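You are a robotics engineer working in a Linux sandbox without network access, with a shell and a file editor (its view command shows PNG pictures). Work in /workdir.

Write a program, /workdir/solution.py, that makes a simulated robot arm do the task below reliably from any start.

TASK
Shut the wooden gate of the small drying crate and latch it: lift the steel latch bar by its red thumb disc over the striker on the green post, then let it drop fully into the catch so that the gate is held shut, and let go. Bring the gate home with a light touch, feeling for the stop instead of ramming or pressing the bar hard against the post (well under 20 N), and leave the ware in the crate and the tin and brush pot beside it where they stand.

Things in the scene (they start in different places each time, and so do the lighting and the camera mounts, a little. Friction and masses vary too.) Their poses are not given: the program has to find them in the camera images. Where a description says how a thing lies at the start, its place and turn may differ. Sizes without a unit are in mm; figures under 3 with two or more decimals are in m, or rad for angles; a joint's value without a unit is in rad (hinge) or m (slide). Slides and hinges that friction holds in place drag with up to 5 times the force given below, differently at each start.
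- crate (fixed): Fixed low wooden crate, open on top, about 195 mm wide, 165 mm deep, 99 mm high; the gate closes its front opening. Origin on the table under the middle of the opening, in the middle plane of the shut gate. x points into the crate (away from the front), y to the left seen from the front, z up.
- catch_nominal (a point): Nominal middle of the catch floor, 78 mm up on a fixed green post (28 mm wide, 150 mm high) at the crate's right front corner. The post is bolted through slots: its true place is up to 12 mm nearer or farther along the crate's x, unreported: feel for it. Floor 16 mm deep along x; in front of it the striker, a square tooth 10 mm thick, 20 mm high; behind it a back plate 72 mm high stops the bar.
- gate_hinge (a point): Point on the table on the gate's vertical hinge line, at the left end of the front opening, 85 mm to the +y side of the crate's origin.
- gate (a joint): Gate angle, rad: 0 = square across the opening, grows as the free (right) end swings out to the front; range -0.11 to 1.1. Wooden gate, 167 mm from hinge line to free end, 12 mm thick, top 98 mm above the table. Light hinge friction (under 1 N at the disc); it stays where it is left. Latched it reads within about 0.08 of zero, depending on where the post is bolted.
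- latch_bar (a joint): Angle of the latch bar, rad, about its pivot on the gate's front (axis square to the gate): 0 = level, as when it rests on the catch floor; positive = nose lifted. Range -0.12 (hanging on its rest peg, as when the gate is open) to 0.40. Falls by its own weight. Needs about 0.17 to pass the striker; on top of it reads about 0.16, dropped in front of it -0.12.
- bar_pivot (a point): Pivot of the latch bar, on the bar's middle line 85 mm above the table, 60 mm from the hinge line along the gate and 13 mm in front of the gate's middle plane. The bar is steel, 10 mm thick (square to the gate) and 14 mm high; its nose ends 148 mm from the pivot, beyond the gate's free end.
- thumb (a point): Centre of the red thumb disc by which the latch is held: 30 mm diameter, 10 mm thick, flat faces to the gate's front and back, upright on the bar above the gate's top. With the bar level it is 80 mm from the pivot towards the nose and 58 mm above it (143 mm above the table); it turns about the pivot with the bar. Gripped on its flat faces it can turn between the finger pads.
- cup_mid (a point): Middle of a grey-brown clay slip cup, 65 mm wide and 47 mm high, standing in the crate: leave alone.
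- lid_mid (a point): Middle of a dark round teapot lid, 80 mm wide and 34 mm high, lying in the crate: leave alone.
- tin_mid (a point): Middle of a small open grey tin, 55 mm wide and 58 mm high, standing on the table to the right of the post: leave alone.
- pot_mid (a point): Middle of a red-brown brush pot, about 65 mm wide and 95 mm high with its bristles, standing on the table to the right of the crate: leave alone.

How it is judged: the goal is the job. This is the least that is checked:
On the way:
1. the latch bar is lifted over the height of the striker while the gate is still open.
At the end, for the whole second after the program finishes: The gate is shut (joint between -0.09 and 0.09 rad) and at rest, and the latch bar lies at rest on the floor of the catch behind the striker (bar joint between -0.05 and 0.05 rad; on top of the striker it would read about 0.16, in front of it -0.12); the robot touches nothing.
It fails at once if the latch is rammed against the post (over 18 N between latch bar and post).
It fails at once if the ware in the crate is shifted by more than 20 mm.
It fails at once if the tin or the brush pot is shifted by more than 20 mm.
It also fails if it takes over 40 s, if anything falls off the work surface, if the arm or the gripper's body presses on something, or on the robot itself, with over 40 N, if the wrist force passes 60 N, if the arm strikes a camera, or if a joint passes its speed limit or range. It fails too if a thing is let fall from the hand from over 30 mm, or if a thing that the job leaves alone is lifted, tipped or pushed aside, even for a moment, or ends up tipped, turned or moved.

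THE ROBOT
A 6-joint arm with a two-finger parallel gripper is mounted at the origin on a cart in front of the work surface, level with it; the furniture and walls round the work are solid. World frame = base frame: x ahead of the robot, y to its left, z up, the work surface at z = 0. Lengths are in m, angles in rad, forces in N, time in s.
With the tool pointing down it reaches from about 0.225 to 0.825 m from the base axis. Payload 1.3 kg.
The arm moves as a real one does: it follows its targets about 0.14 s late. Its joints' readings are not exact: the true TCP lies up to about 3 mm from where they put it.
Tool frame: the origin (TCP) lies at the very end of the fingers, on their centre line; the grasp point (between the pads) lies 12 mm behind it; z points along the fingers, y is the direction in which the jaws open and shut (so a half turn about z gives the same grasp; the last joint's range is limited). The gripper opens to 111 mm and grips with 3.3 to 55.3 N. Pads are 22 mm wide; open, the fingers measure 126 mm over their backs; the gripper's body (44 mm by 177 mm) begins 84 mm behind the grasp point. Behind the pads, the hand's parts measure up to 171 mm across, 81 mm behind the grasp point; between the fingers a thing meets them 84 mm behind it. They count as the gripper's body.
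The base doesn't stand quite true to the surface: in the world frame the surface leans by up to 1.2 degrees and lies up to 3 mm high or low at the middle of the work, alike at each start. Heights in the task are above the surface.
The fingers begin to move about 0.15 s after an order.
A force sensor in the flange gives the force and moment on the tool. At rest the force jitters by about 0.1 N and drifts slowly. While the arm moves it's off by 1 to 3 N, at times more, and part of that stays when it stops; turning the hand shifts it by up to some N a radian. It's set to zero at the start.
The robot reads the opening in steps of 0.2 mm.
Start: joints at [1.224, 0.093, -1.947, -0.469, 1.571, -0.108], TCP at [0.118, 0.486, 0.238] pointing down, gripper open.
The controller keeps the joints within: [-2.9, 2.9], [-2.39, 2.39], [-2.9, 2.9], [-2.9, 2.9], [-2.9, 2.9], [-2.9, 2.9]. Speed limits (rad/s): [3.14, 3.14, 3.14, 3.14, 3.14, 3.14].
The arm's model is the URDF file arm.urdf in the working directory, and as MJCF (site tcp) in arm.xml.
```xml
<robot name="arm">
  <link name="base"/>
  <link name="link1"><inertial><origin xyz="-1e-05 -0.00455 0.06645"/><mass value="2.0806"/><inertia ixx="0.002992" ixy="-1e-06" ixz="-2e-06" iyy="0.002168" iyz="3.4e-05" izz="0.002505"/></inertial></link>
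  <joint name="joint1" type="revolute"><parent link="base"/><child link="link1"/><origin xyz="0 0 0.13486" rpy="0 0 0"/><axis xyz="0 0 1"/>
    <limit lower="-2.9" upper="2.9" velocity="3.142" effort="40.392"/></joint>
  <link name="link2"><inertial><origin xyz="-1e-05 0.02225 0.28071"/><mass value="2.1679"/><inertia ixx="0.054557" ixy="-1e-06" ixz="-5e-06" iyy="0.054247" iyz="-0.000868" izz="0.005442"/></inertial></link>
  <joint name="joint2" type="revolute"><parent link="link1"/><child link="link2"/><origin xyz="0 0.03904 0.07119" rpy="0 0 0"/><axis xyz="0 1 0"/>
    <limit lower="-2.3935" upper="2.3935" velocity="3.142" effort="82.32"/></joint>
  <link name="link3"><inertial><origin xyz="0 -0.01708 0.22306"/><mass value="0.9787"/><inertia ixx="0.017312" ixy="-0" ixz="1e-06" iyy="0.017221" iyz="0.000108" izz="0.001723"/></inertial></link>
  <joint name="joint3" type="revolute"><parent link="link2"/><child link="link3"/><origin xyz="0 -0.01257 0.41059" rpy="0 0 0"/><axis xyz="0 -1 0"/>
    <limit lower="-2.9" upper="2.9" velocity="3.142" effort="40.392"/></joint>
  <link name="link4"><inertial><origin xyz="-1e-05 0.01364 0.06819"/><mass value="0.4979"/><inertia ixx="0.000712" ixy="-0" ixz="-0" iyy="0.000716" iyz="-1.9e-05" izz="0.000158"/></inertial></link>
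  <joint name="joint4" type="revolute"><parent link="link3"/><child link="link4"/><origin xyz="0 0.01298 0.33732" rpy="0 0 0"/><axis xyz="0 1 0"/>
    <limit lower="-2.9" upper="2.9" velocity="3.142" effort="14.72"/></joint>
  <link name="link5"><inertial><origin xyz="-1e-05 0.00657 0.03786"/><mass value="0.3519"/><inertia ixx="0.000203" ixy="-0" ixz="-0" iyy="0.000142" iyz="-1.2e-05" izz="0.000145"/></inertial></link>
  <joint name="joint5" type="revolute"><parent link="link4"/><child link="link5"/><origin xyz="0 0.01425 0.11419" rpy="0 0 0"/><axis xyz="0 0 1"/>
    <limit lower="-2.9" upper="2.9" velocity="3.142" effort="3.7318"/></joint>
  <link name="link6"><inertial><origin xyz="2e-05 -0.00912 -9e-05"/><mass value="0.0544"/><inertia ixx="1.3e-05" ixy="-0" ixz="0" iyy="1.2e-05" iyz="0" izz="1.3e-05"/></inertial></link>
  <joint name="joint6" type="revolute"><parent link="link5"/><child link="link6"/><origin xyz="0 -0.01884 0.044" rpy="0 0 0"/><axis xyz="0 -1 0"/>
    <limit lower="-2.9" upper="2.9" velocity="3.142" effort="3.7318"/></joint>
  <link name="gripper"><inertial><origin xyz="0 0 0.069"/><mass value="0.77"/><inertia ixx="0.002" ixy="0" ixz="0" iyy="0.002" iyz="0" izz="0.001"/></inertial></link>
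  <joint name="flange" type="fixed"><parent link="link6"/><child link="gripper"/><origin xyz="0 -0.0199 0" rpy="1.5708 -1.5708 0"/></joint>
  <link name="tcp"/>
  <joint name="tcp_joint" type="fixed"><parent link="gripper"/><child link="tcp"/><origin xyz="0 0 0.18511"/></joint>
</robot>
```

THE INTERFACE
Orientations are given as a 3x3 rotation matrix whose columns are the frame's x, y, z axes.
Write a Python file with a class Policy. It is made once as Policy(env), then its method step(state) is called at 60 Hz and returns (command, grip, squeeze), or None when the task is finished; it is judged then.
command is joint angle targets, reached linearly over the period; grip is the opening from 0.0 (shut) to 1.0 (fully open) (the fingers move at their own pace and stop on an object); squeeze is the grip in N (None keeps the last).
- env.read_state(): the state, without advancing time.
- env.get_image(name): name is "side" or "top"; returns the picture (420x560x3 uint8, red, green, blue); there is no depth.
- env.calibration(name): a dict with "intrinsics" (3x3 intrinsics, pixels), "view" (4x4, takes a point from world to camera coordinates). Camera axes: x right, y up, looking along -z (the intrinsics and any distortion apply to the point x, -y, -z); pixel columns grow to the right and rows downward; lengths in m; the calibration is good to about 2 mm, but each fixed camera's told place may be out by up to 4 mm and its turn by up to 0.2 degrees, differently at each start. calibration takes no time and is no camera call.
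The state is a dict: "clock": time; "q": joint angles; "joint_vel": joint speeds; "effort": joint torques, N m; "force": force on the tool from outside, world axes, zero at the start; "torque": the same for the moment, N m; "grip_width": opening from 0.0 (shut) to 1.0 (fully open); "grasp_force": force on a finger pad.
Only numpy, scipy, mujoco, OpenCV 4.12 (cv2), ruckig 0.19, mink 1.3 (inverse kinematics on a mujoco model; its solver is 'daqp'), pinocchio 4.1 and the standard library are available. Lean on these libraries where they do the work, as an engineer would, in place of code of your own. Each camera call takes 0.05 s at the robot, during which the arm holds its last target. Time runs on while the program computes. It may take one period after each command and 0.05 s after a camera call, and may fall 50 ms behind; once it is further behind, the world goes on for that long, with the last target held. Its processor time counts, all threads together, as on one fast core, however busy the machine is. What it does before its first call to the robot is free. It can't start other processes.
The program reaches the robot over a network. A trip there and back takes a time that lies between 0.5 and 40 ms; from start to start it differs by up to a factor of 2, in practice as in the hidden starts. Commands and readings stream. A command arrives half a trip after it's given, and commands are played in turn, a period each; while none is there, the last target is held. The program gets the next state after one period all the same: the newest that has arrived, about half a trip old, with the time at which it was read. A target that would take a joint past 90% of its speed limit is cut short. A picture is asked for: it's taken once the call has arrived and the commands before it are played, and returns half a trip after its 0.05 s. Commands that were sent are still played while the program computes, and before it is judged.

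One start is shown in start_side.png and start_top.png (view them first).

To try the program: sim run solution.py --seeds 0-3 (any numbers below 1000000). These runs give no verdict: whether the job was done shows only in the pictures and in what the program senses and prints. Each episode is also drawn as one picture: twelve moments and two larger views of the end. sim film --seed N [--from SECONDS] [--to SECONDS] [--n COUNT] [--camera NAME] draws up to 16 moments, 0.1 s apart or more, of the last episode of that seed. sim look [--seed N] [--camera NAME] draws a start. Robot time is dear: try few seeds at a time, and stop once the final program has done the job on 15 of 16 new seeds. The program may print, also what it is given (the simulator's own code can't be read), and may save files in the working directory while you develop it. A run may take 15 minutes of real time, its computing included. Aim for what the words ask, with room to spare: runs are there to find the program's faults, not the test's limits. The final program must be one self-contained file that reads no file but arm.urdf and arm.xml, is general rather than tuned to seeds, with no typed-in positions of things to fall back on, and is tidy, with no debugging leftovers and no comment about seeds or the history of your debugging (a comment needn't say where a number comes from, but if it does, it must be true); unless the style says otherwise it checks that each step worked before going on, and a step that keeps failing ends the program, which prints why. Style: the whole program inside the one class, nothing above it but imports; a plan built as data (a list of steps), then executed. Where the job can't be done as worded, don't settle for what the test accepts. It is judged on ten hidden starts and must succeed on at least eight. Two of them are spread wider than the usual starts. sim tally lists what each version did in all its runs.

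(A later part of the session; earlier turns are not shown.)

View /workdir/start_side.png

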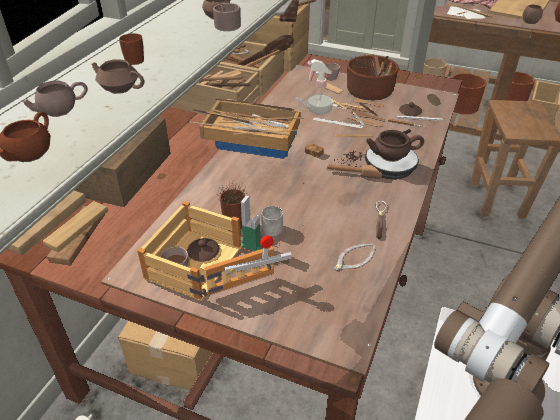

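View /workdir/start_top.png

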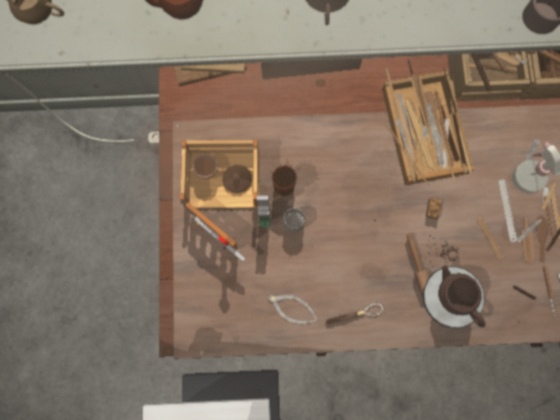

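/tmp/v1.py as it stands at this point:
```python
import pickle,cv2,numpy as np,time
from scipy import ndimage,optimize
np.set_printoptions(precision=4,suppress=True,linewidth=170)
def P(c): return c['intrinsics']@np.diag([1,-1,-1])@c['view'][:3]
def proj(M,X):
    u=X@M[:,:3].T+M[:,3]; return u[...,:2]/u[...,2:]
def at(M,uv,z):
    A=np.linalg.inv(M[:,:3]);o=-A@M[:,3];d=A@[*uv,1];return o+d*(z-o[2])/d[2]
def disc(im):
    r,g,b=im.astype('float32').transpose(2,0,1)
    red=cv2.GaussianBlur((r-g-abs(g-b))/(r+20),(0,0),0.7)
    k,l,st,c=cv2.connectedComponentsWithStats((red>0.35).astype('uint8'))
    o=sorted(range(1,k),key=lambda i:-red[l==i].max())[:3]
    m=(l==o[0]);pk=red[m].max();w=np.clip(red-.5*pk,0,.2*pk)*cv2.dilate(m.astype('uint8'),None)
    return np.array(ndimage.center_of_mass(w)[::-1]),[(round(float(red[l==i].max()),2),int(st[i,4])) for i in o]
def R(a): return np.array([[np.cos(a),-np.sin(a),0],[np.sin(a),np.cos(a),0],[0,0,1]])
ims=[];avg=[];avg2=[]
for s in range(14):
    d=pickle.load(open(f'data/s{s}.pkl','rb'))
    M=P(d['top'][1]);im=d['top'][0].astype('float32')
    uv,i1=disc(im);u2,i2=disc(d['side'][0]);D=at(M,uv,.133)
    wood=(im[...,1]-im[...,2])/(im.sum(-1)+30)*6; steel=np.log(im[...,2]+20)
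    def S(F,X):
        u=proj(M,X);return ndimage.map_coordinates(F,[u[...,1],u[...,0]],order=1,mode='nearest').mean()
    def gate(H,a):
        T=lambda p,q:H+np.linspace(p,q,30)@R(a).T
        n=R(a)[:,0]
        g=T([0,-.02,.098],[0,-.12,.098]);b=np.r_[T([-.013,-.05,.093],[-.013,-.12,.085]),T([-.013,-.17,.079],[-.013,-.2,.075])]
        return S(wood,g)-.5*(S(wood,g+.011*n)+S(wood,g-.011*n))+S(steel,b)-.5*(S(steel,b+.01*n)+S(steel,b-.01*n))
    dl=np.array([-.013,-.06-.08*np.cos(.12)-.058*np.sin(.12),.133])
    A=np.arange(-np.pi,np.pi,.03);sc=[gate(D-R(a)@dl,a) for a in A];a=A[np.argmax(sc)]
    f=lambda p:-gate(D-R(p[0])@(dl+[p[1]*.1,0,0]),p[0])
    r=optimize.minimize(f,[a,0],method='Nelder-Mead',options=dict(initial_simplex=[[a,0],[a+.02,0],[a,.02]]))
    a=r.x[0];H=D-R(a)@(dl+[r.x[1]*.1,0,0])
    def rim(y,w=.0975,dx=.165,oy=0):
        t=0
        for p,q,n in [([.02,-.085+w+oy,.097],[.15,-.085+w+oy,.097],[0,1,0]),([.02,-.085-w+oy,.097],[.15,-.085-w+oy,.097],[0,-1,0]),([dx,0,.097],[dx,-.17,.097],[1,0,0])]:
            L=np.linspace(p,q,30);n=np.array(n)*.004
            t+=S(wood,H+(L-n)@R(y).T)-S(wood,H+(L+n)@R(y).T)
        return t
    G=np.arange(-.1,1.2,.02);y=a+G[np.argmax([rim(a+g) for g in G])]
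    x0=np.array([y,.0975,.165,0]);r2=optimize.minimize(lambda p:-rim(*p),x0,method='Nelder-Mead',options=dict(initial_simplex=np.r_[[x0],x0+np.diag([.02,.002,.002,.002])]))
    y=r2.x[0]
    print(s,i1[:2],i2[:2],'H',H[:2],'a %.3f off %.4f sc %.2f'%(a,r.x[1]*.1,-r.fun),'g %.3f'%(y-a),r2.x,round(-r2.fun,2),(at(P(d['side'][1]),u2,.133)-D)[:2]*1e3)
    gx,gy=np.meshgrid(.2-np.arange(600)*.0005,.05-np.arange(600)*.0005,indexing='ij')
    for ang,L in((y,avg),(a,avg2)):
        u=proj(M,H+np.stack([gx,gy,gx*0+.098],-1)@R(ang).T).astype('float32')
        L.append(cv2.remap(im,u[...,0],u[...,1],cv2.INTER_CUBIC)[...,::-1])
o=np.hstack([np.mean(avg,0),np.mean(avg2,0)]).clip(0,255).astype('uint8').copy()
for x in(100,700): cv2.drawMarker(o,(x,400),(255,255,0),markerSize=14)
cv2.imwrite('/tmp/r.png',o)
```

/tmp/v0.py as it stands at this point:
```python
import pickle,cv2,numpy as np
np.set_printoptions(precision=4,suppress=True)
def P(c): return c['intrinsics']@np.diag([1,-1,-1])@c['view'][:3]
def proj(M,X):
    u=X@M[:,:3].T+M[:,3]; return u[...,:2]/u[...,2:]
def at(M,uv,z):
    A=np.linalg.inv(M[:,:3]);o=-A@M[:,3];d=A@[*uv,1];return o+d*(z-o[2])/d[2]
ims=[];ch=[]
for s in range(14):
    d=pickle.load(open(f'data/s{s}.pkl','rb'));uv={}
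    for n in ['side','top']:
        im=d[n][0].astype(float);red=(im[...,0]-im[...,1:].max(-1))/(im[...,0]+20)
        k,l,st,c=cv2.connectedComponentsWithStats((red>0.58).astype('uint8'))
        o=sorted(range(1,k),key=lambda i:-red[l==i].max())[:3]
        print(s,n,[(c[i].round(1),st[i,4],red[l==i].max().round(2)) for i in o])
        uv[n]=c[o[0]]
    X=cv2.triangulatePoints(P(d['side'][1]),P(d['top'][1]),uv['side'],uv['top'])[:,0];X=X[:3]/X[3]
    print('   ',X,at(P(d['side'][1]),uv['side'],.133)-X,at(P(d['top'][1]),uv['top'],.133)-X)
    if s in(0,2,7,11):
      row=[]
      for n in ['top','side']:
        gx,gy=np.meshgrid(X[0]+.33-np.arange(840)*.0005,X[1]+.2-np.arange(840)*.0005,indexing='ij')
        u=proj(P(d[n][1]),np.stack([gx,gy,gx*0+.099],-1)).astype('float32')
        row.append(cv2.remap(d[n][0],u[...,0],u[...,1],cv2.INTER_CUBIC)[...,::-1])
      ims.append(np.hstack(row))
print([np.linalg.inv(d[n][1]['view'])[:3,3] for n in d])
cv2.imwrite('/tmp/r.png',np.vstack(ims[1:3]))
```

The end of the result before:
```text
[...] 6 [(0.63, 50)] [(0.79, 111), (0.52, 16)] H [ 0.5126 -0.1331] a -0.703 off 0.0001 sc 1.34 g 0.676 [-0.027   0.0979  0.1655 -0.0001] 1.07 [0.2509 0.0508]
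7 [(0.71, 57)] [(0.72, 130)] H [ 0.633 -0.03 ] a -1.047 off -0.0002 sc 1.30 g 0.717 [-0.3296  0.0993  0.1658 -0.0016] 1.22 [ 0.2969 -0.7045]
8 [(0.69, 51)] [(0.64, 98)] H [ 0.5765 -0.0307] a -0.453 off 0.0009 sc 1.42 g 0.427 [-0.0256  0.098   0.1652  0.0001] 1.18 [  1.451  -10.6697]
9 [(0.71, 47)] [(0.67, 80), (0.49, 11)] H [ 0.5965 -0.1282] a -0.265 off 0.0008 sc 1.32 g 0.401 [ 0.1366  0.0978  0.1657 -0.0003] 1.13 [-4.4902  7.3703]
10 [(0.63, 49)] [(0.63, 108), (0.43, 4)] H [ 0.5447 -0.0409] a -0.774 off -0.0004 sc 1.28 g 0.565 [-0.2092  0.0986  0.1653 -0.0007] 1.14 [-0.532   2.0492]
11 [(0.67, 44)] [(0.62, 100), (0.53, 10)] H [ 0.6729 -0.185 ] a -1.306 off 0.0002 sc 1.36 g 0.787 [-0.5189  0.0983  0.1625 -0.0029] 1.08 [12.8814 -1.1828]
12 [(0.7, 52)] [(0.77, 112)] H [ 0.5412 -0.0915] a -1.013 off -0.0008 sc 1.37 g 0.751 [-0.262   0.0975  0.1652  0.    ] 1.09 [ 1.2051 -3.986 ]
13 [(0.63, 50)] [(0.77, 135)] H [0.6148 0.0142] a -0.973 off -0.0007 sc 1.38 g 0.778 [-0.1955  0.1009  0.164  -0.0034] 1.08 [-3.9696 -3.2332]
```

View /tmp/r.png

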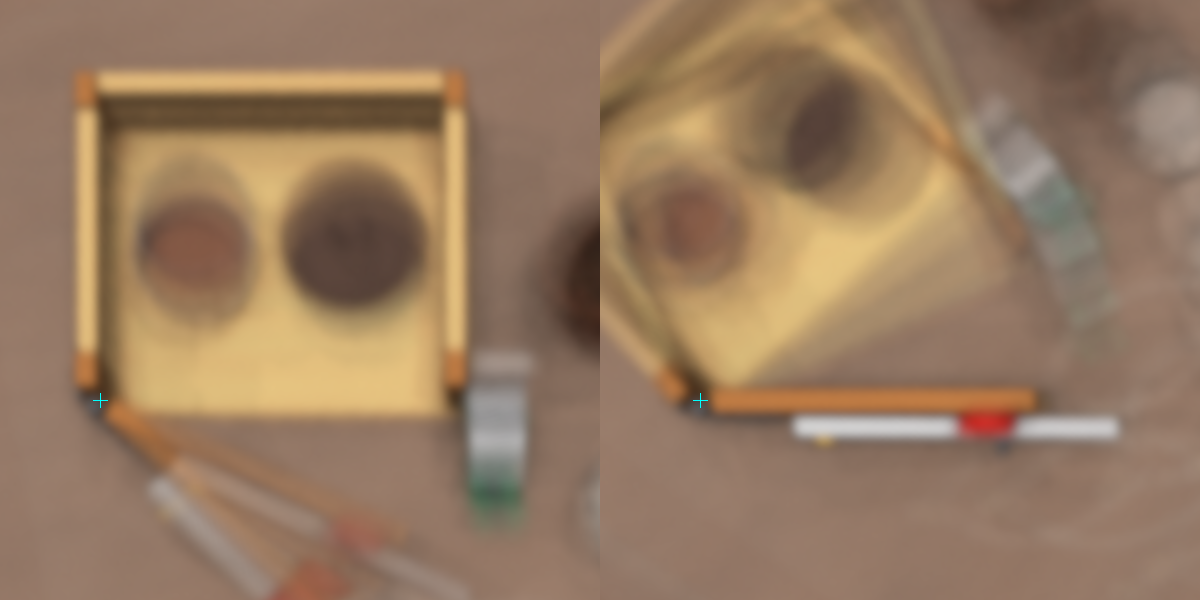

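```bash
cd /workdir; cat > solution.py <<'E'
import cv2
import mink
import mujoco
import numpy as np
import ruckig
from scipy import ndimage, optimize
from scipy.spatial.transform import Rotation


class Policy:
    """Shuts and latches the crate's gate, holding the latch by its red disc.

    The cameras give the hinge and the way the crate and the gate point; the
    back plate, the catch floor and the striker are found by touch.

    Crate frame and gate frame both have their origin on the table at the hinge,
    x towards the inside of the crate and -y along the (shut) gate.
    """

    DT = 1 / 60
    TIME_LIMIT = 39.0
    TRIES = 3

    # Geometry of the crate and the latch (m, rad).
    HINGE_Y = 0.085
    CRATE_WIDTH, CRATE_DEPTH, RIM_HEIGHT = 0.195, 0.165, 0.098
    PIVOT = np.array([-0.013, -0.060, 0.085])
    DISC_ALONG, DISC_ABOVE, DISC_THICKNESS = 0.080, 0.058, 0.010
    GATE_RANGE = (-0.11, 1.1)
    BAR_HANGING, BAR_RAISED = -0.12, 0.28

    # Hand (m, N).
    FULL_OPENING, READY_OPENING = 0.111, 0.050
    PAD_DEPTH = 0.012
    SQUEEZE = 12.0
    HOVER_HEIGHT = 0.215

    # Touch (N, rad, rad/s, m/s per N).
    TOUCH_FORCE, JAM_FORCE = 2.5, 12.0
    FEEL_FROM, FEEL_TO, FEEL_SPEED = 0.19, -0.19, 0.045
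    GIVE = 0.0005

    def __init__(self, env):
        self.env = env
        self.cameras = {name: self.projection(env.calibration(name)) for name in ("top", "side")}
        self.arm = mink.Configuration(mujoco.MjModel.from_xml_path("arm.xml"))
        self.tcp_task = mink.FrameTask("tcp", "site", position_cost=1.0, orientation_cost=0.3)
        self.opening = self.READY_OPENING
        self.plan = [
            ("locate", self.locate),
            ("reach", self.reach),
            ("grip", self.grip),
            ("lift", self.lift),
            ("swing", self.swing),
            ("feel", self.feel),
            ("seat", self.seat),
            ("release", self.release),
            ("inspect", self.inspect),
        ]
        self.program = self.execute()

    def step(self, state):
        self.state = state
        if not next(self.program, False):
            return None
        return self.arm.q, self.opening / self.FULL_OPENING, self.SQUEEZE

    def execute(self):
        self.arm.update(self.state["q"])
        tcp = self.arm.get_transform_frame_to_world("tcp", "site")
        jaws = tcp.rotation().as_matrix()[:, 1]
        self.home = self.pose = np.append(tcp.translation(), np.arctan2(jaws[1], jaws[0]))
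        for name, action in self.plan:
            self.phase = name
            print(name, round(self.state["clock"], 2))
            yield from action()

    # ---- steps

    def locate(self):
        pictures = self.look()
        height = self.disc_on_gate(self.BAR_HANGING)[2]
        rays = self.find_disc(pictures)
        seen = self.meet([rays["top"]], height)
        self.yaw, self.gate = self.fit_crate(pictures["top"], seen)
        self.bar, self.slack = self.BAR_HANGING, 0.0
        self.hinge = self.meet(rays.values(), height) - self.turn(self.yaw - self.gate) @ self.disc_on_gate(self.bar)
        self.stereo0 = self.meet(rays.values())
        self.disc0 = self.meet(rays.values(), height)
        print(self.hinge, self.yaw, self.gate)
        yield True

    def reach(self):
        goal = self.grasp_pose()
        yield from self.travel([*goal[:2], self.HOVER_HEIGHT, goal[3]])
        yield from self.travel(goal, 0.12)
        yield from self.wait(0.3)

    def grip(self):
        self.zero = self.state["force"].copy()
        self.opening = 0.0
        yield from self.wait(1.0)
        print(self.state["grip_width"] * self.FULL_OPENING, self.state["grasp_force"])

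    def lift(self):
        yield from self.guide(self.gate, self.BAR_RAISED, 0.4)
        yield from self.wait(0.3)

    def swing(self):
        yield from self.guide(self.FEEL_FROM, self.bar, 0.3)

    def feel(self):
        hist = []
        for _ in self.guide(self.FEEL_TO, self.bar, self.FEEL_SPEED):
            hist.append(self.loads()[0])
            if len(hist) > 50 and np.mean(hist[-3:]) - np.median(hist[-90:-20]) > self.TOUCH_FORCE:
                break
            yield True
        print("stop", self.gate)
        yield from self.wait(0.5)
        yield from self.guide(self.gate + 0.03, self.bar, self.FEEL_SPEED)
        yield from self.wait(0.5)

    def seat(self):
        yield from self.guide(self.gate, 0.1, 0.2)
        hist = []
        for _ in self.guide(self.gate, -0.08, 0.07):
            hist.append(self.loads()[1])
            if len(hist) > 30 and np.mean(hist[-3:]) - np.median(hist[-90:-15]) > self.TOUCH_FORCE:
                break
            yield True
        print("floor", self.bar)
        yield from self.wait(0.5)

    def release(self):
        self.opening = self.READY_OPENING
        yield from self.wait(0.8)
        yield from self.travel([*self.pose[:2], self.HOVER_HEIGHT, self.pose[3]], 0.15)
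        yield from self.travel(self.home)

    def inspect(self):
        yield from self.wait(0.2)
        disc = self.meet(self.find_disc(self.look()).values()) - self.stereo0 + self.disc0
        print("end", self.turn(self.yaw).T @ (disc - self.hinge))

    # ---- motion

    def command(self, pose):
        """Aims the downward-pointing hand at pose = (x, y, z, heading of the jaws)."""
        self.pose = np.array(pose)
        down = np.array([[0.0, 1, 0], [1, 0, 0], [0, 0, -1]])
        rotation = mink.SO3.from_matrix(self.turn(pose[3]) @ down)
        self.tcp_task.set_target(mink.SE3.from_rotation_and_translation(rotation, self.pose[:3]))
        for _ in range(2):
            velocity = mink.solve_ik(self.arm, [self.tcp_task], self.DT, "daqp", damping=1e-8)
            self.arm.integrate_inplace(velocity, self.DT)

    def profile(self, start, goal, speeds, ramp):
        """Yields a jerk-limited straight move, one point a period."""
        count = len(start)
        generator = ruckig.Ruckig(count, self.DT)
        given, point = ruckig.InputParameter(count), ruckig.OutputParameter(count)
        given.current_position, given.target_position = list(start), list(goal)
        given.max_velocity = list(speeds)
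        given.max_acceleration = [speed / ramp for speed in speeds]
        given.max_jerk = [3 * speed / ramp**2 for speed in speeds]
        given.synchronization = ruckig.Synchronization.Phase
        result = ruckig.Result.Working
        while result == ruckig.Result.Working:
            result = generator.update(given, point)
            point.pass_to_input(given)
            yield point.new_position

    def travel(self, goal, speed=0.45):
        for pose in self.profile(self.pose, goal, [speed] * 3 + [1.5], 0.3):
            self.command(pose)
            yield True

    def guide(self, gate, bar, speed):
        for self.gate, self.bar in self.profile([self.gate, self.bar], [gate, bar], [speed] * 2, 0.2):
            self.slack += self.GIVE * self.loads()[2] * self.DT
            self.command(self.grasp_pose())
            yield True

    def wait(self, seconds):
        for _ in range(round(seconds / self.DT)):
            yield True

    def loads(self):
        """Force on the hand along the gate's opening, the bar's rising, and away from the pivot."""
        force = self.turn(self.yaw - self.gate).T @ (self.state["force"] - self.zero)
        disc = self.disc_on_gate(self.bar)
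        outward = (disc - self.PIVOT) / np.linalg.norm(disc - self.PIVOT)
        opening = np.array([disc[1], -disc[0], 0]) / np.linalg.norm(disc[:2])
        rising = np.array([0, outward[2], -outward[1]])
        return np.array([opening, rising, outward]) @ force

    # ---- geometry

    @staticmethod
    def turn(angle):
        c, s = np.cos(angle), np.sin(angle)
        return np.array([[c, -s, 0], [s, c, 0], [0, 0, 1]])

    def on_bar(self, along, above, bar):
        c, s = np.cos(bar), np.sin(bar)
        return self.PIVOT + [0, above * s - along * c, along * s + above * c]

    def disc_on_gate(self, bar):
        return self.on_bar(self.DISC_ALONG, self.DISC_ABOVE, bar)

    def grasp_pose(self):
        heading = self.yaw - self.gate
        tcp = self.disc_on_gate(self.bar) - [0, self.slack, self.PAD_DEPTH]
        return np.append(self.hinge + self.turn(heading) @ tcp, heading)

    # ---- vision

    @staticmethod
    def projection(calibration):
        return np.array(calibration["intrinsics"]) @ np.diag([1, -1, -1]) @ np.array(calibration["view"])[:3]

    def look(self):
        return {name: self.env.get_image(name).astype(np.float32) for name in self.cameras}

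    @staticmethod
    def meet(rays, height=None):
        """The point nearest to the rays, at a given height if there is one."""
        across = [np.eye(3) - np.outer(direction, direction) for _, direction in rays]
        a = np.vstack(across)
        b = np.concatenate([matrix @ origin for matrix, (origin, _) in zip(across, rays)])
        if height is None:
            return np.linalg.lstsq(a, b, rcond=None)[0]
        return np.append(np.linalg.lstsq(a[:, :2], b - height * a[:, 2], rcond=None)[0], height)

    def red_rays(self, name, picture):
        r, g, b = cv2.split(picture)
        red = cv2.GaussianBlur((r - g - np.abs(g - b)) / (r + 20), (0, 0), 0.7)
        labels, _ = ndimage.label(red > 0.3)
        inverse = np.linalg.inv(self.cameras[name][:, :3])
        origin = -inverse @ self.cameras[name][:, 3]
        spots = []
        for label, box in enumerate(ndimage.find_objects(labels), 1):
            patch = red[box] * (labels[box] == label)
            weight = np.clip(patch / patch.max() - 0.5, 0, 0.2)
            if 15 <= np.count_nonzero(weight) <= 400:
                row, column = ndimage.center_of_mass(weight)
                direction = inverse @ [column + box[1].start, row + box[0].start, 1]
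                spots.append((patch.max(), (origin, direction / np.linalg.norm(direction))))
        return sorted(spots, key=lambda spot: -spot[0])[:5]

    def find_disc(self, pictures):
        spots = {name: self.red_rays(name, picture) for name, picture in pictures.items()}
        height = self.disc_on_gate(0)[2]
        pairs = [(top_red + side_red, top, side)
                 for top_red, top in spots["top"] for side_red, side in spots["side"]
                 if np.linalg.norm(self.meet([top], height) - self.meet([side], height)) < 0.045]
        _, top, side = max(pairs, key=lambda pair: pair[0])
        return {"top": top, "side": side}

    def fit_crate(self, picture, disc):
        _, g, b = cv2.split(picture)
        wood = 6 * (g - b) / (picture.sum(axis=2) + 30)
        steel = np.log(b + 20)
        camera = self.cameras["top"]
        held = self.disc_on_gate(self.BAR_HANGING)

        def contrast(image, hinge, heading, line, inside, outsides):
            points = np.linspace(*line, 30) + np.array([inside, *outsides])[:, None]
            pixels = (hinge + points @ self.turn(heading).T) @ camera[:, :3].T + camera[:, 3]
            where = [pixels[..., 1] / pixels[..., 2], pixels[..., 0] / pixels[..., 2]]
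            values = ndimage.map_coordinates(image, where, order=1, mode="nearest").mean(axis=1)
            return values[0] - values[1:].mean()

        x, y, _ = np.eye(3)
        z = self.RIM_HEIGHT
        rail = ([0, -0.02, z], [0, -0.12, z])
        bar_parts = [[self.on_bar(along, 0.007, self.BAR_HANGING) for along in part]
                     for part in ((-0.01, 0.06), (0.11, 0.14))]
        left, right = self.CRATE_WIDTH / 2 - self.HINGE_Y, -self.CRATE_WIDTH / 2 - self.HINGE_Y
        walls = [(([0.02, left, z], [0.15, left, z]), y), (([0.02, right, z], [0.15, right, z]), -y),
                 (([self.CRATE_DEPTH, 0, z], [self.CRATE_DEPTH, -0.17, z]), x)]

        def gate_score(hinge, heading):
            beside = (0 * x, [0.01 * x, -0.01 * x])
            return contrast(wood, hinge, heading, rail, *beside) + np.mean(
                [contrast(steel, hinge, heading, part, *beside) for part in bar_parts])

        def rim_score(hinge, yaw):
            return sum(contrast(wood, hinge, yaw, line, -0.004 * out, [0.004 * out]) for line, out in walls)

        def hinge_at(heading, shift=(0, 0)):
            return disc - self.turn(heading) @ held + [*shift, 0]

        def misfit(guess):
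            hinge = hinge_at(guess[0], guess[2:])
            return -gate_score(hinge, guess[0]) - rim_score(hinge, guess[1])

        heading = max(np.arange(-np.pi, np.pi, 0.025), key=lambda a: gate_score(hinge_at(a), a))
        yaw = max(heading + np.arange(*self.GATE_RANGE, 0.02), key=lambda a: rim_score(hinge_at(heading), a))
        start = np.array([heading, yaw, 0, 0])
        simplex = np.vstack([start, start + np.diag([0.015, 0.015, 0.002, 0.002])])
        heading, yaw, *shift = optimize.minimize(
            misfit, start, method="Nelder-Mead", options={"initial_simplex": simplex, "maxfev": 150}).x
        self.scores = gate_score(hinge_at(heading, shift), heading), rim_score(hinge_at(heading, shift), yaw), shift
        return yaw, yaw - heading
E
cat > wrap.txt <<'E'


import pickle
_P = Policy
class Policy(_P):
    def look(self):
        p = super().look(); self.pics = getattr(self,'pics',[])+[{k:v.astype('uint8') for k,v in p.items()}]; return p
    def step(self, st):
        if not hasattr(self,'log'): self.log=[]
        out = super().step(st)
        g=lambda n:getattr(self,n,np.nan)
        try: L=self.loads()
        except Exception: L=np.zeros(3)
        self.log.append(dict(st,phase=g('phase'),gate=g('gate'),bar=g('bar'),slack=g('slack'),L=L,pose=self.pose.copy(),qc=self.arm.q))
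        if out is None:
            f='logs/%.6f.pkl'%self.cameras['top'][0,3]
            pickle.dump(dict(log=self.log,pics=self.pics,cams=self.cameras),open(f,'wb')); print('LOG',f)
        return out
E
cat > go.sh <<'E'
cd /workdir; mkdir -p logs; cat solution.py wrap.txt > dev.py; sim run dev.py --seeds $1 | tee /tmp/o | grep -v LOG
python - <<'P'
import re,os
for blk in re.split(r'(?=^seed \d+)',open('/tmp/o').read(),flags=re.M):
    m=re.match(r'seed (\d+):.*?LOG (\S+)',blk,re.S)
    if m: os.rename(m[2],f'logs/s{m[1]}.pkl')
P
E
cat > /tmp/off.py <<'E'
import sys,pickle,time,numpy as np
sys.path.insert(0,'/workdir')
np.set_printoptions(precision=3,suppress=True,linewidth=170)
from solution import Policy
class Env:
    def __init__(s,d): s.d=d
    def get_image(s,n): return s.d[n][0]
    def calibration(s,n): return s.d[n][1]
st=pickle.load(open('data/s0.pkl','rb'))['st']
for s in range(14):
    p=Policy(Env(pickle.load(open(f'data/s{s}.pkl','rb'))));t=time.process_time();p.step(st);print(time.process_time()-t,p.scores,p.home)
    if s in (0,11):
        Q=[];t=time.process_time()
        while (o:=p.step(st)): Q.append(o[0])
        Q=np.array(Q);print(len(Q),(time.process_time()-t)/len(Q),Q.min(0),Q.max(0),abs(np.diff(Q,axis=0)).max(0)*60)
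E
python /tmp/off.py | grep -v locate
```

```text
[ 0.624 -0.087  0.   ] -0.22571802918409334 0.6122352190465458
0.09736671699999988 (np.float32(1.2596916), np.float32(0.95504856), [np.float64(-0.0011090101440445303), np.float64(0.0005416038391525129)]) [ 0.115  0.484  0.237 -0.236]
reach 0.0
grip 0.0
0.11095804535637149 0.0
lift 0.0
swing 0.0
feel 0.0
stop -0.18999999999999997
seat 0.0
floor -0.08000000000000003
release 0.0
inspect 0.0
end [-0.095 -0.112  0.133]
1607 0.0003206221070317361 [-0.449 -0.294 -2.321 -0.816  1.571 -1.954] [ 1.229  0.557 -1.549 -0.422  1.571 -0.106] [1.52  0.925 1.225 0.395 0.    1.595]
[ 0.628 -0.035  0.   ] -0.3836409234330953 0.6325061585346841
0.09348788200000002 (np.float32(1.3158125), np.float32(1.0385323), [np.float64(-0.00239470913585375), np.float64(-0.0013237784191180628)]) [ 0.115  0.484  0.237 -0.236]
[ 0.624 -0.077  0.   ] -0.009315817525108062 0.5147846723844438
0.09217420999999981 (np.float32(1.2678275), np.float32(1.1625636), [np.float64(-0.001980458325680469), np.float64(-0.001814861773881501)]) [ 0.115  0.484  0.237 -0.236]
[ 0.628 -0.076  0.   ] -0.2983170692911313 0.6981391041234442
0.09188983999999989 (np.float32(1.3091205), np.float32(1.0348258), [np.float64(-0.0005125882482433757), np.float64(-0.00013668126750417662)]) [ 0.115  0.484  0.237 -0.236]
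[ 0.608 -0.158  0.   ] -0.51781365215648 0.7432939500241649
0.09071318000000006 (np.float32(1.3294575), np.float32(1.1035802), [np.float64(-0.000699192409433631), np.float64(-8.556321721411563e-06)]) [ 0.115  0.484  0.237 -0.236]
[ 0.521 -0.089  0.   ] -0.18420499372712434 0.4129596385891435
0.08783138800000012 (np.float32(1.3709632), np.float32(1.1703472), [np.float64(-0.00019689401274167358), np.float64(-0.0009716128626138901)]) [ 0.115  0.484  0.237 -0.236]
[ 0.513 -0.133  0.   ] -0.02457462566698867 0.6787209450669637
0.09326452100000004 (np.float32(1.3283968), np.float32(1.0651925), [np.float64(-0.0003405888117986606), np.float64(-0.0002943806472924821)]) [ 0.115  0.484  0.237 -0.236]
[ 0.634 -0.031  0.   ] -0.3257606366436153 0.7294909579657253
0.09724868599999992 (np.float32(1.2872016), np.float32(1.1375116), [np.float64(-0.001102086320076129), np.float64(-0.0006358950921194313)]) [ 0.115  0.484  0.237 -0.236]
[ 0.577 -0.034  0.   ] -0.023570545047796466 0.4284344786986427
0.09473080200000039 (np.float32(1.4102905), np.float32(1.1727325), [np.float64(-0.0009867969858864739), np.float64(6.443555049951806e-05)]) [ 0.115  0.484  0.237 -0.236]
[ 0.596 -0.126  0.   ] 0.13891367818560682 0.40419967967564263
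0.0951607830000003 (np.float32(1.3089538), np.float32(1.1288389), [np.float64(-0.0009140922811898886), np.float64(-0.0002067698183433418)]) [ 0.115  0.484  0.237 -0.236]
[ 0.544 -0.04   0.   ] -0.20662144249469006 0.5694089435125911
0.08340741400000029 (np.float32(1.2697796), np.float32(1.1158521), [np.float64(-0.00042330281062938086), np.float64(-0.0010292369932804778)]) [ 0.115  0.484  0.237 -0.236]
[ 0.679 -0.185  0.   ] -0.5270191438554648 0.7803627276788052
0.08633740700000025 (np.float32(1.3344662), np.float32(1.0711945), [np.float64(-0.00280377919043581), np.float64(-0.0005269820079956706)]) [ 0.115  0.484  0.237 -0.236]
reach 0.0
grip 0.0
0.11095804535637149 0.0
lift 0.0
swing 0.0
feel 0.0
stop -0.18999999999999997
seat 0.0
floor -0.08000000000000003
release 0.0
inspect 0.0
end [-0.112 -0.095  0.133]
1657 0.00031833937658418815 [-0.551 -0.287 -2.315 -0.769  1.571 -1.755] [ 1.229  0.65  -1.376 -0.355  1.571 -0.106] [1.515 0.96  1.39  0.452 0.    1.432]
[ 0.541 -0.092  0.   ] -0.2628939667050863 0.7509016529906574
0.08437804499999979 (np.float32(1.3547499), np.float32(1.0885051), [np.float64(0.0004694900371087947), np.float64(-0.0005948735138069316)]) [ 0.115  0.484  0.237 -0.236]
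[0.613 0.013 0.   ] -0.20062113259807157 0.7761006060868543
0.09422402300000021 (np.float32(1.3667116), np.float32(0.8978876), [np.float64(-0.000983822230890298), np.float64(-0.0015852455099162042)]) [ 0.115  0.484  0.237 -0.236]
```

```bash
cd /workdir; bash go.sh 0-1; cat > plot.py <<'E'
import sys,pickle,numpy as np,mujoco,cv2
m=mujoco.MjModel.from_xml_path('arm.xml');d=mujoco.MjData(m)
def fk(q): d.qpos[:]=q;mujoco.mj_kinematics(m,d);return d.site_xpos[0].copy()
def panel(t,Y,name,marks,W=1500,H=190,lim=None):
    im=np.full((H,W,3),255,'uint8');Y=np.nan_to_num(np.array(Y,float).reshape(len(t),-1));lo,hi=lim or (Y.min(),Y.max()+1e-9)
    X=lambda t_:((t_-t[0])/(t[-1]-t[0])*(W-70)+60)
    y=lambda v:H-10-(v-lo)/(hi-lo)*(H-20)
    stp=10**np.floor(np.log10((hi-lo)/2.5));stp*=2 if (hi-lo)/stp>10 else 1
    for v in np.arange(np.ceil(lo/stp)*stp,hi,stp):
        cv2.line(im,(60,int(y(v))),(W,int(y(v))),(225,)*3);cv2.putText(im,'%.3g'%round(v,6),(2,int(y(v))+4),0,.4,(0,0,0))
    for tt,n in marks: cv2.line(im,(int(X(tt)),0),(int(X(tt)),H),(150,)*3);cv2.putText(im,'%s %.1f'%(n,tt),(int(X(tt))+2,H-3),0,.4,(0,0,0))
    for k in range(Y.shape[1]): cv2.polylines(im,[np.c_[X(t),y(Y[:,k])].astype('int32')],False,[(0,0,255),(0,150,0),(255,0,0)][k],1,cv2.LINE_AA)
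    cv2.putText(im,name,(70,14),0,.5,(0,0,0));return im
rows=[];only=sys.argv[1]=='L'
for s in sys.argv[1+only:]:
    L=pickle.load(open(f'logs/s{s}.pkl','rb'))['log']
    ph=[l['phase'] for l in L];L=L[ph.index('grip')-30:ph.index('release')+90] if 'release' in ph else L
    t=np.array([l['clock'] for l in L]);marks=[(t[i],L[i]['phase']) for i in range(1,len(L)) if L[i]['phase']!=L[i-1]['phase']]
    rows.append(panel(t,[l['L'] for l in L],s+' loads open(r) rise(g) out(b)',marks,H=260))
    if only: continue
    E=[]
    for i,l in enumerate(L):
        h=l['pose'][3];e=fk(l['q'])-fk(L[max(i-9,0)]['qc']);E.append([1e3*(e[0]*np.cos(h)+e[1]*np.sin(h)),1e3*(-e[0]*np.sin(h)+e[1]*np.cos(h)),1e3*e[2]])
    rows.append(panel(t,E,'track err mm gate frame',marks,lim=(-4,4)))
    rows.append(panel(t,[[l['gate'],l['bar'],l['slack']*100] for l in L],'gate bar slack*100',marks))
    rows.append(panel(t,[[l['grasp_force'],l['grip_width']*111] for l in L],'grasp, width',marks,lim=(0,20),H=120))
cv2.imwrite('/tmp/p.png',np.vstack(rows))
E
python plot.py 0 1; ls pics
```

View /tmp/p.png

```text
seed 0: ran (25.12 s)
  peaks (forces smoothed over 0.04 s; joint_speed as a share of its limit): {'wrist_N': 17.24, 'joint_speed': 0.48}
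  printed:
    locate 0.0
    [ 0.62445655 -0.0873411   0.        ] -0.21712411554736694 0.6219962504690255
    reach 0.15
    grip 3.5
    0.009900296976241901 12.0006662607193
    lift 4.5
    swing 6.07
    feel 7.78
    stop -0.06424999999999934
    seat 15.48
    floor -0.06916666666666635
    release 19.68
    inspect 23.47
    end [-0.00582888 -0.1401665   0.14330567]
seed 1: ran (23.14 s)
  peaks (forces smoothed over 0.04 s; joint_speed as a share of its limit): {'wrist_N': 7.54, 'joint_speed': 0.48}
  printed:
    locate 0.0
    [ 0.62808929 -0.0351723   0.        ] -0.3823682577907304 0.6331944873709607
    reach 0.13
    grip 3.33
    0.009900296976241901 11.997193694114685
    lift 4.33
    swing 5.9
    feel 7.65
    stop -0.016999999999999515
    seat 14.3
    floor -0.025999999999999843
    release 17.88
    inspect 21.5
    end [-0.01610815 -0.13968846  0.1428758 ]
seed 0 drawn, picture: /workdir/pics/film_16_0.png
seed 1 drawn, picture: /workdir/pics/film_16_1.png
2 run
film_16_0.png
film_16_1.png
look_1.png
look_10.png
look_11.png
look_12.png
look_2.png
look_3.png
look_4.png
look_5.png
look_6.png
look_7.png
look_8.png
look_9.png
```

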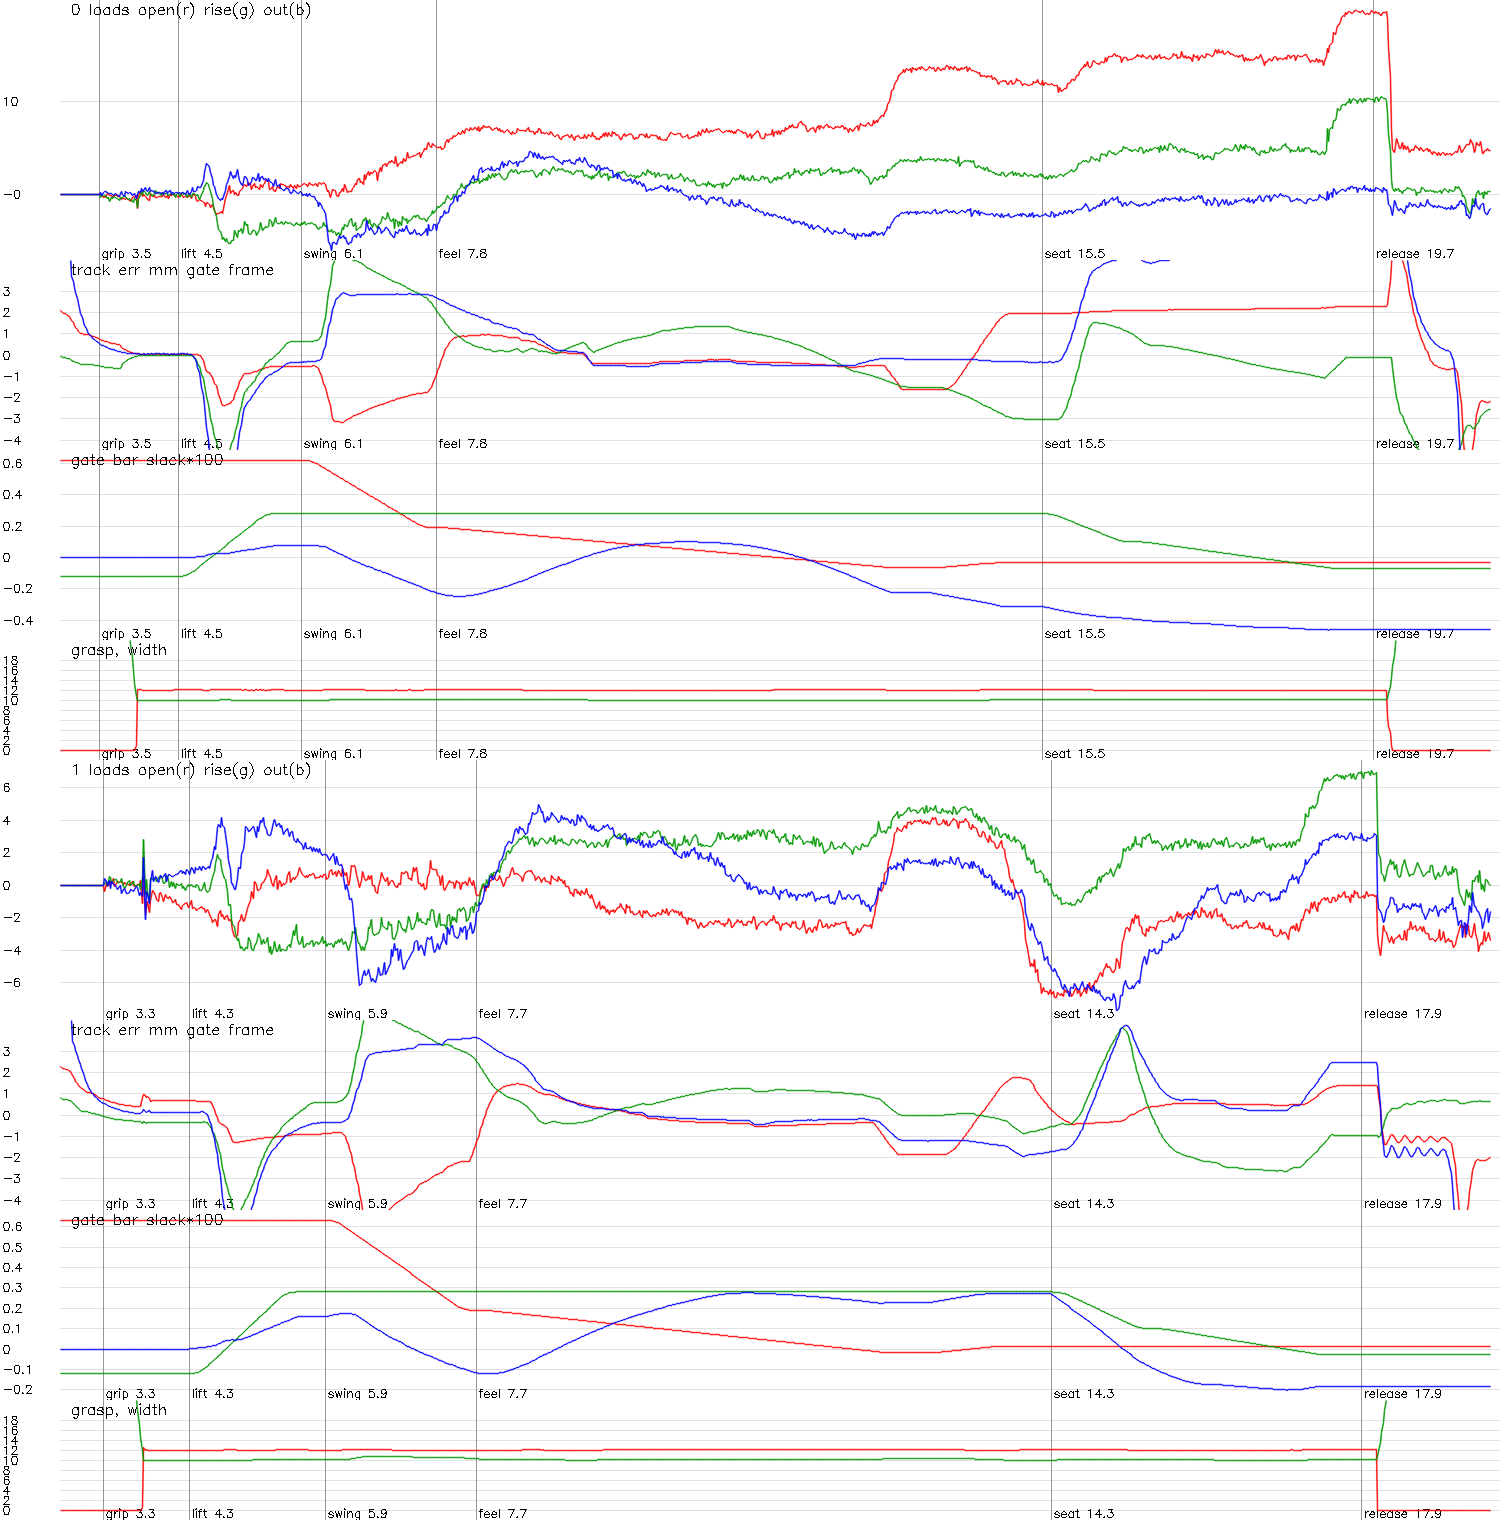

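View /workdir/pics/film_16_0.png

```bash
cd /workdir; cat > plotj.py <<'E'
import sys
exec(open('plot.py').read().split('rows=[]')[0])
rows=[]
for s in sys.argv[1:]:
    L=pickle.load(open(f'logs/s{s}.pkl','rb'))['log']
    ph=[l['phase'] for l in L];L=L[ph.index('grip')-30:ph.index('release')+90]
    t=np.array([l['clock'] for l in L]);marks=[(t[i],L[i]['phase']) for i in range(1,len(L)) if L[i]['phase']!=L[i-1]['phase']]
    q=np.array([l['q'] for l in L]);qc=np.array([l['qc'] for l in L]);ef=np.array([l['effort'] for l in L])
    for j in (0,1,2,3,5): rows.append(panel(t,np.c_[q[:,j],qc[:,j]]*1e3,f'j{j+1} q(r) cmd(g) mrad',marks,H=170))
    rows.append(panel(t,(q-qc)[:,:3]*1e3,'err123',marks,lim=(-15,15)))
    rows.append(panel(t,(q-qc)[:,3:]*1e3,'err456',marks,lim=(-25,25)))
    rows.append(panel(t,(ef-ef[0])[:,:3],'eff',marks))
    T=[]
    for l in L:
        h=l['pose'][3];c,s_=np.cos(h),np.sin(h);T.append(np.array([[c,s_,0],[-s_,c,0],[0,0,1]])@l['torque'])
    T=np.array(T);T-=T[0]
    rows.append(panel(t,np.c_[T[:,1]/.173,T[:,0]/.173,T[:,2]*10],'torque as force',marks))
cv2.imwrite('/tmp/p.png',np.vstack(rows))
E
python plotj.py 0
```

View /tmp/p.png

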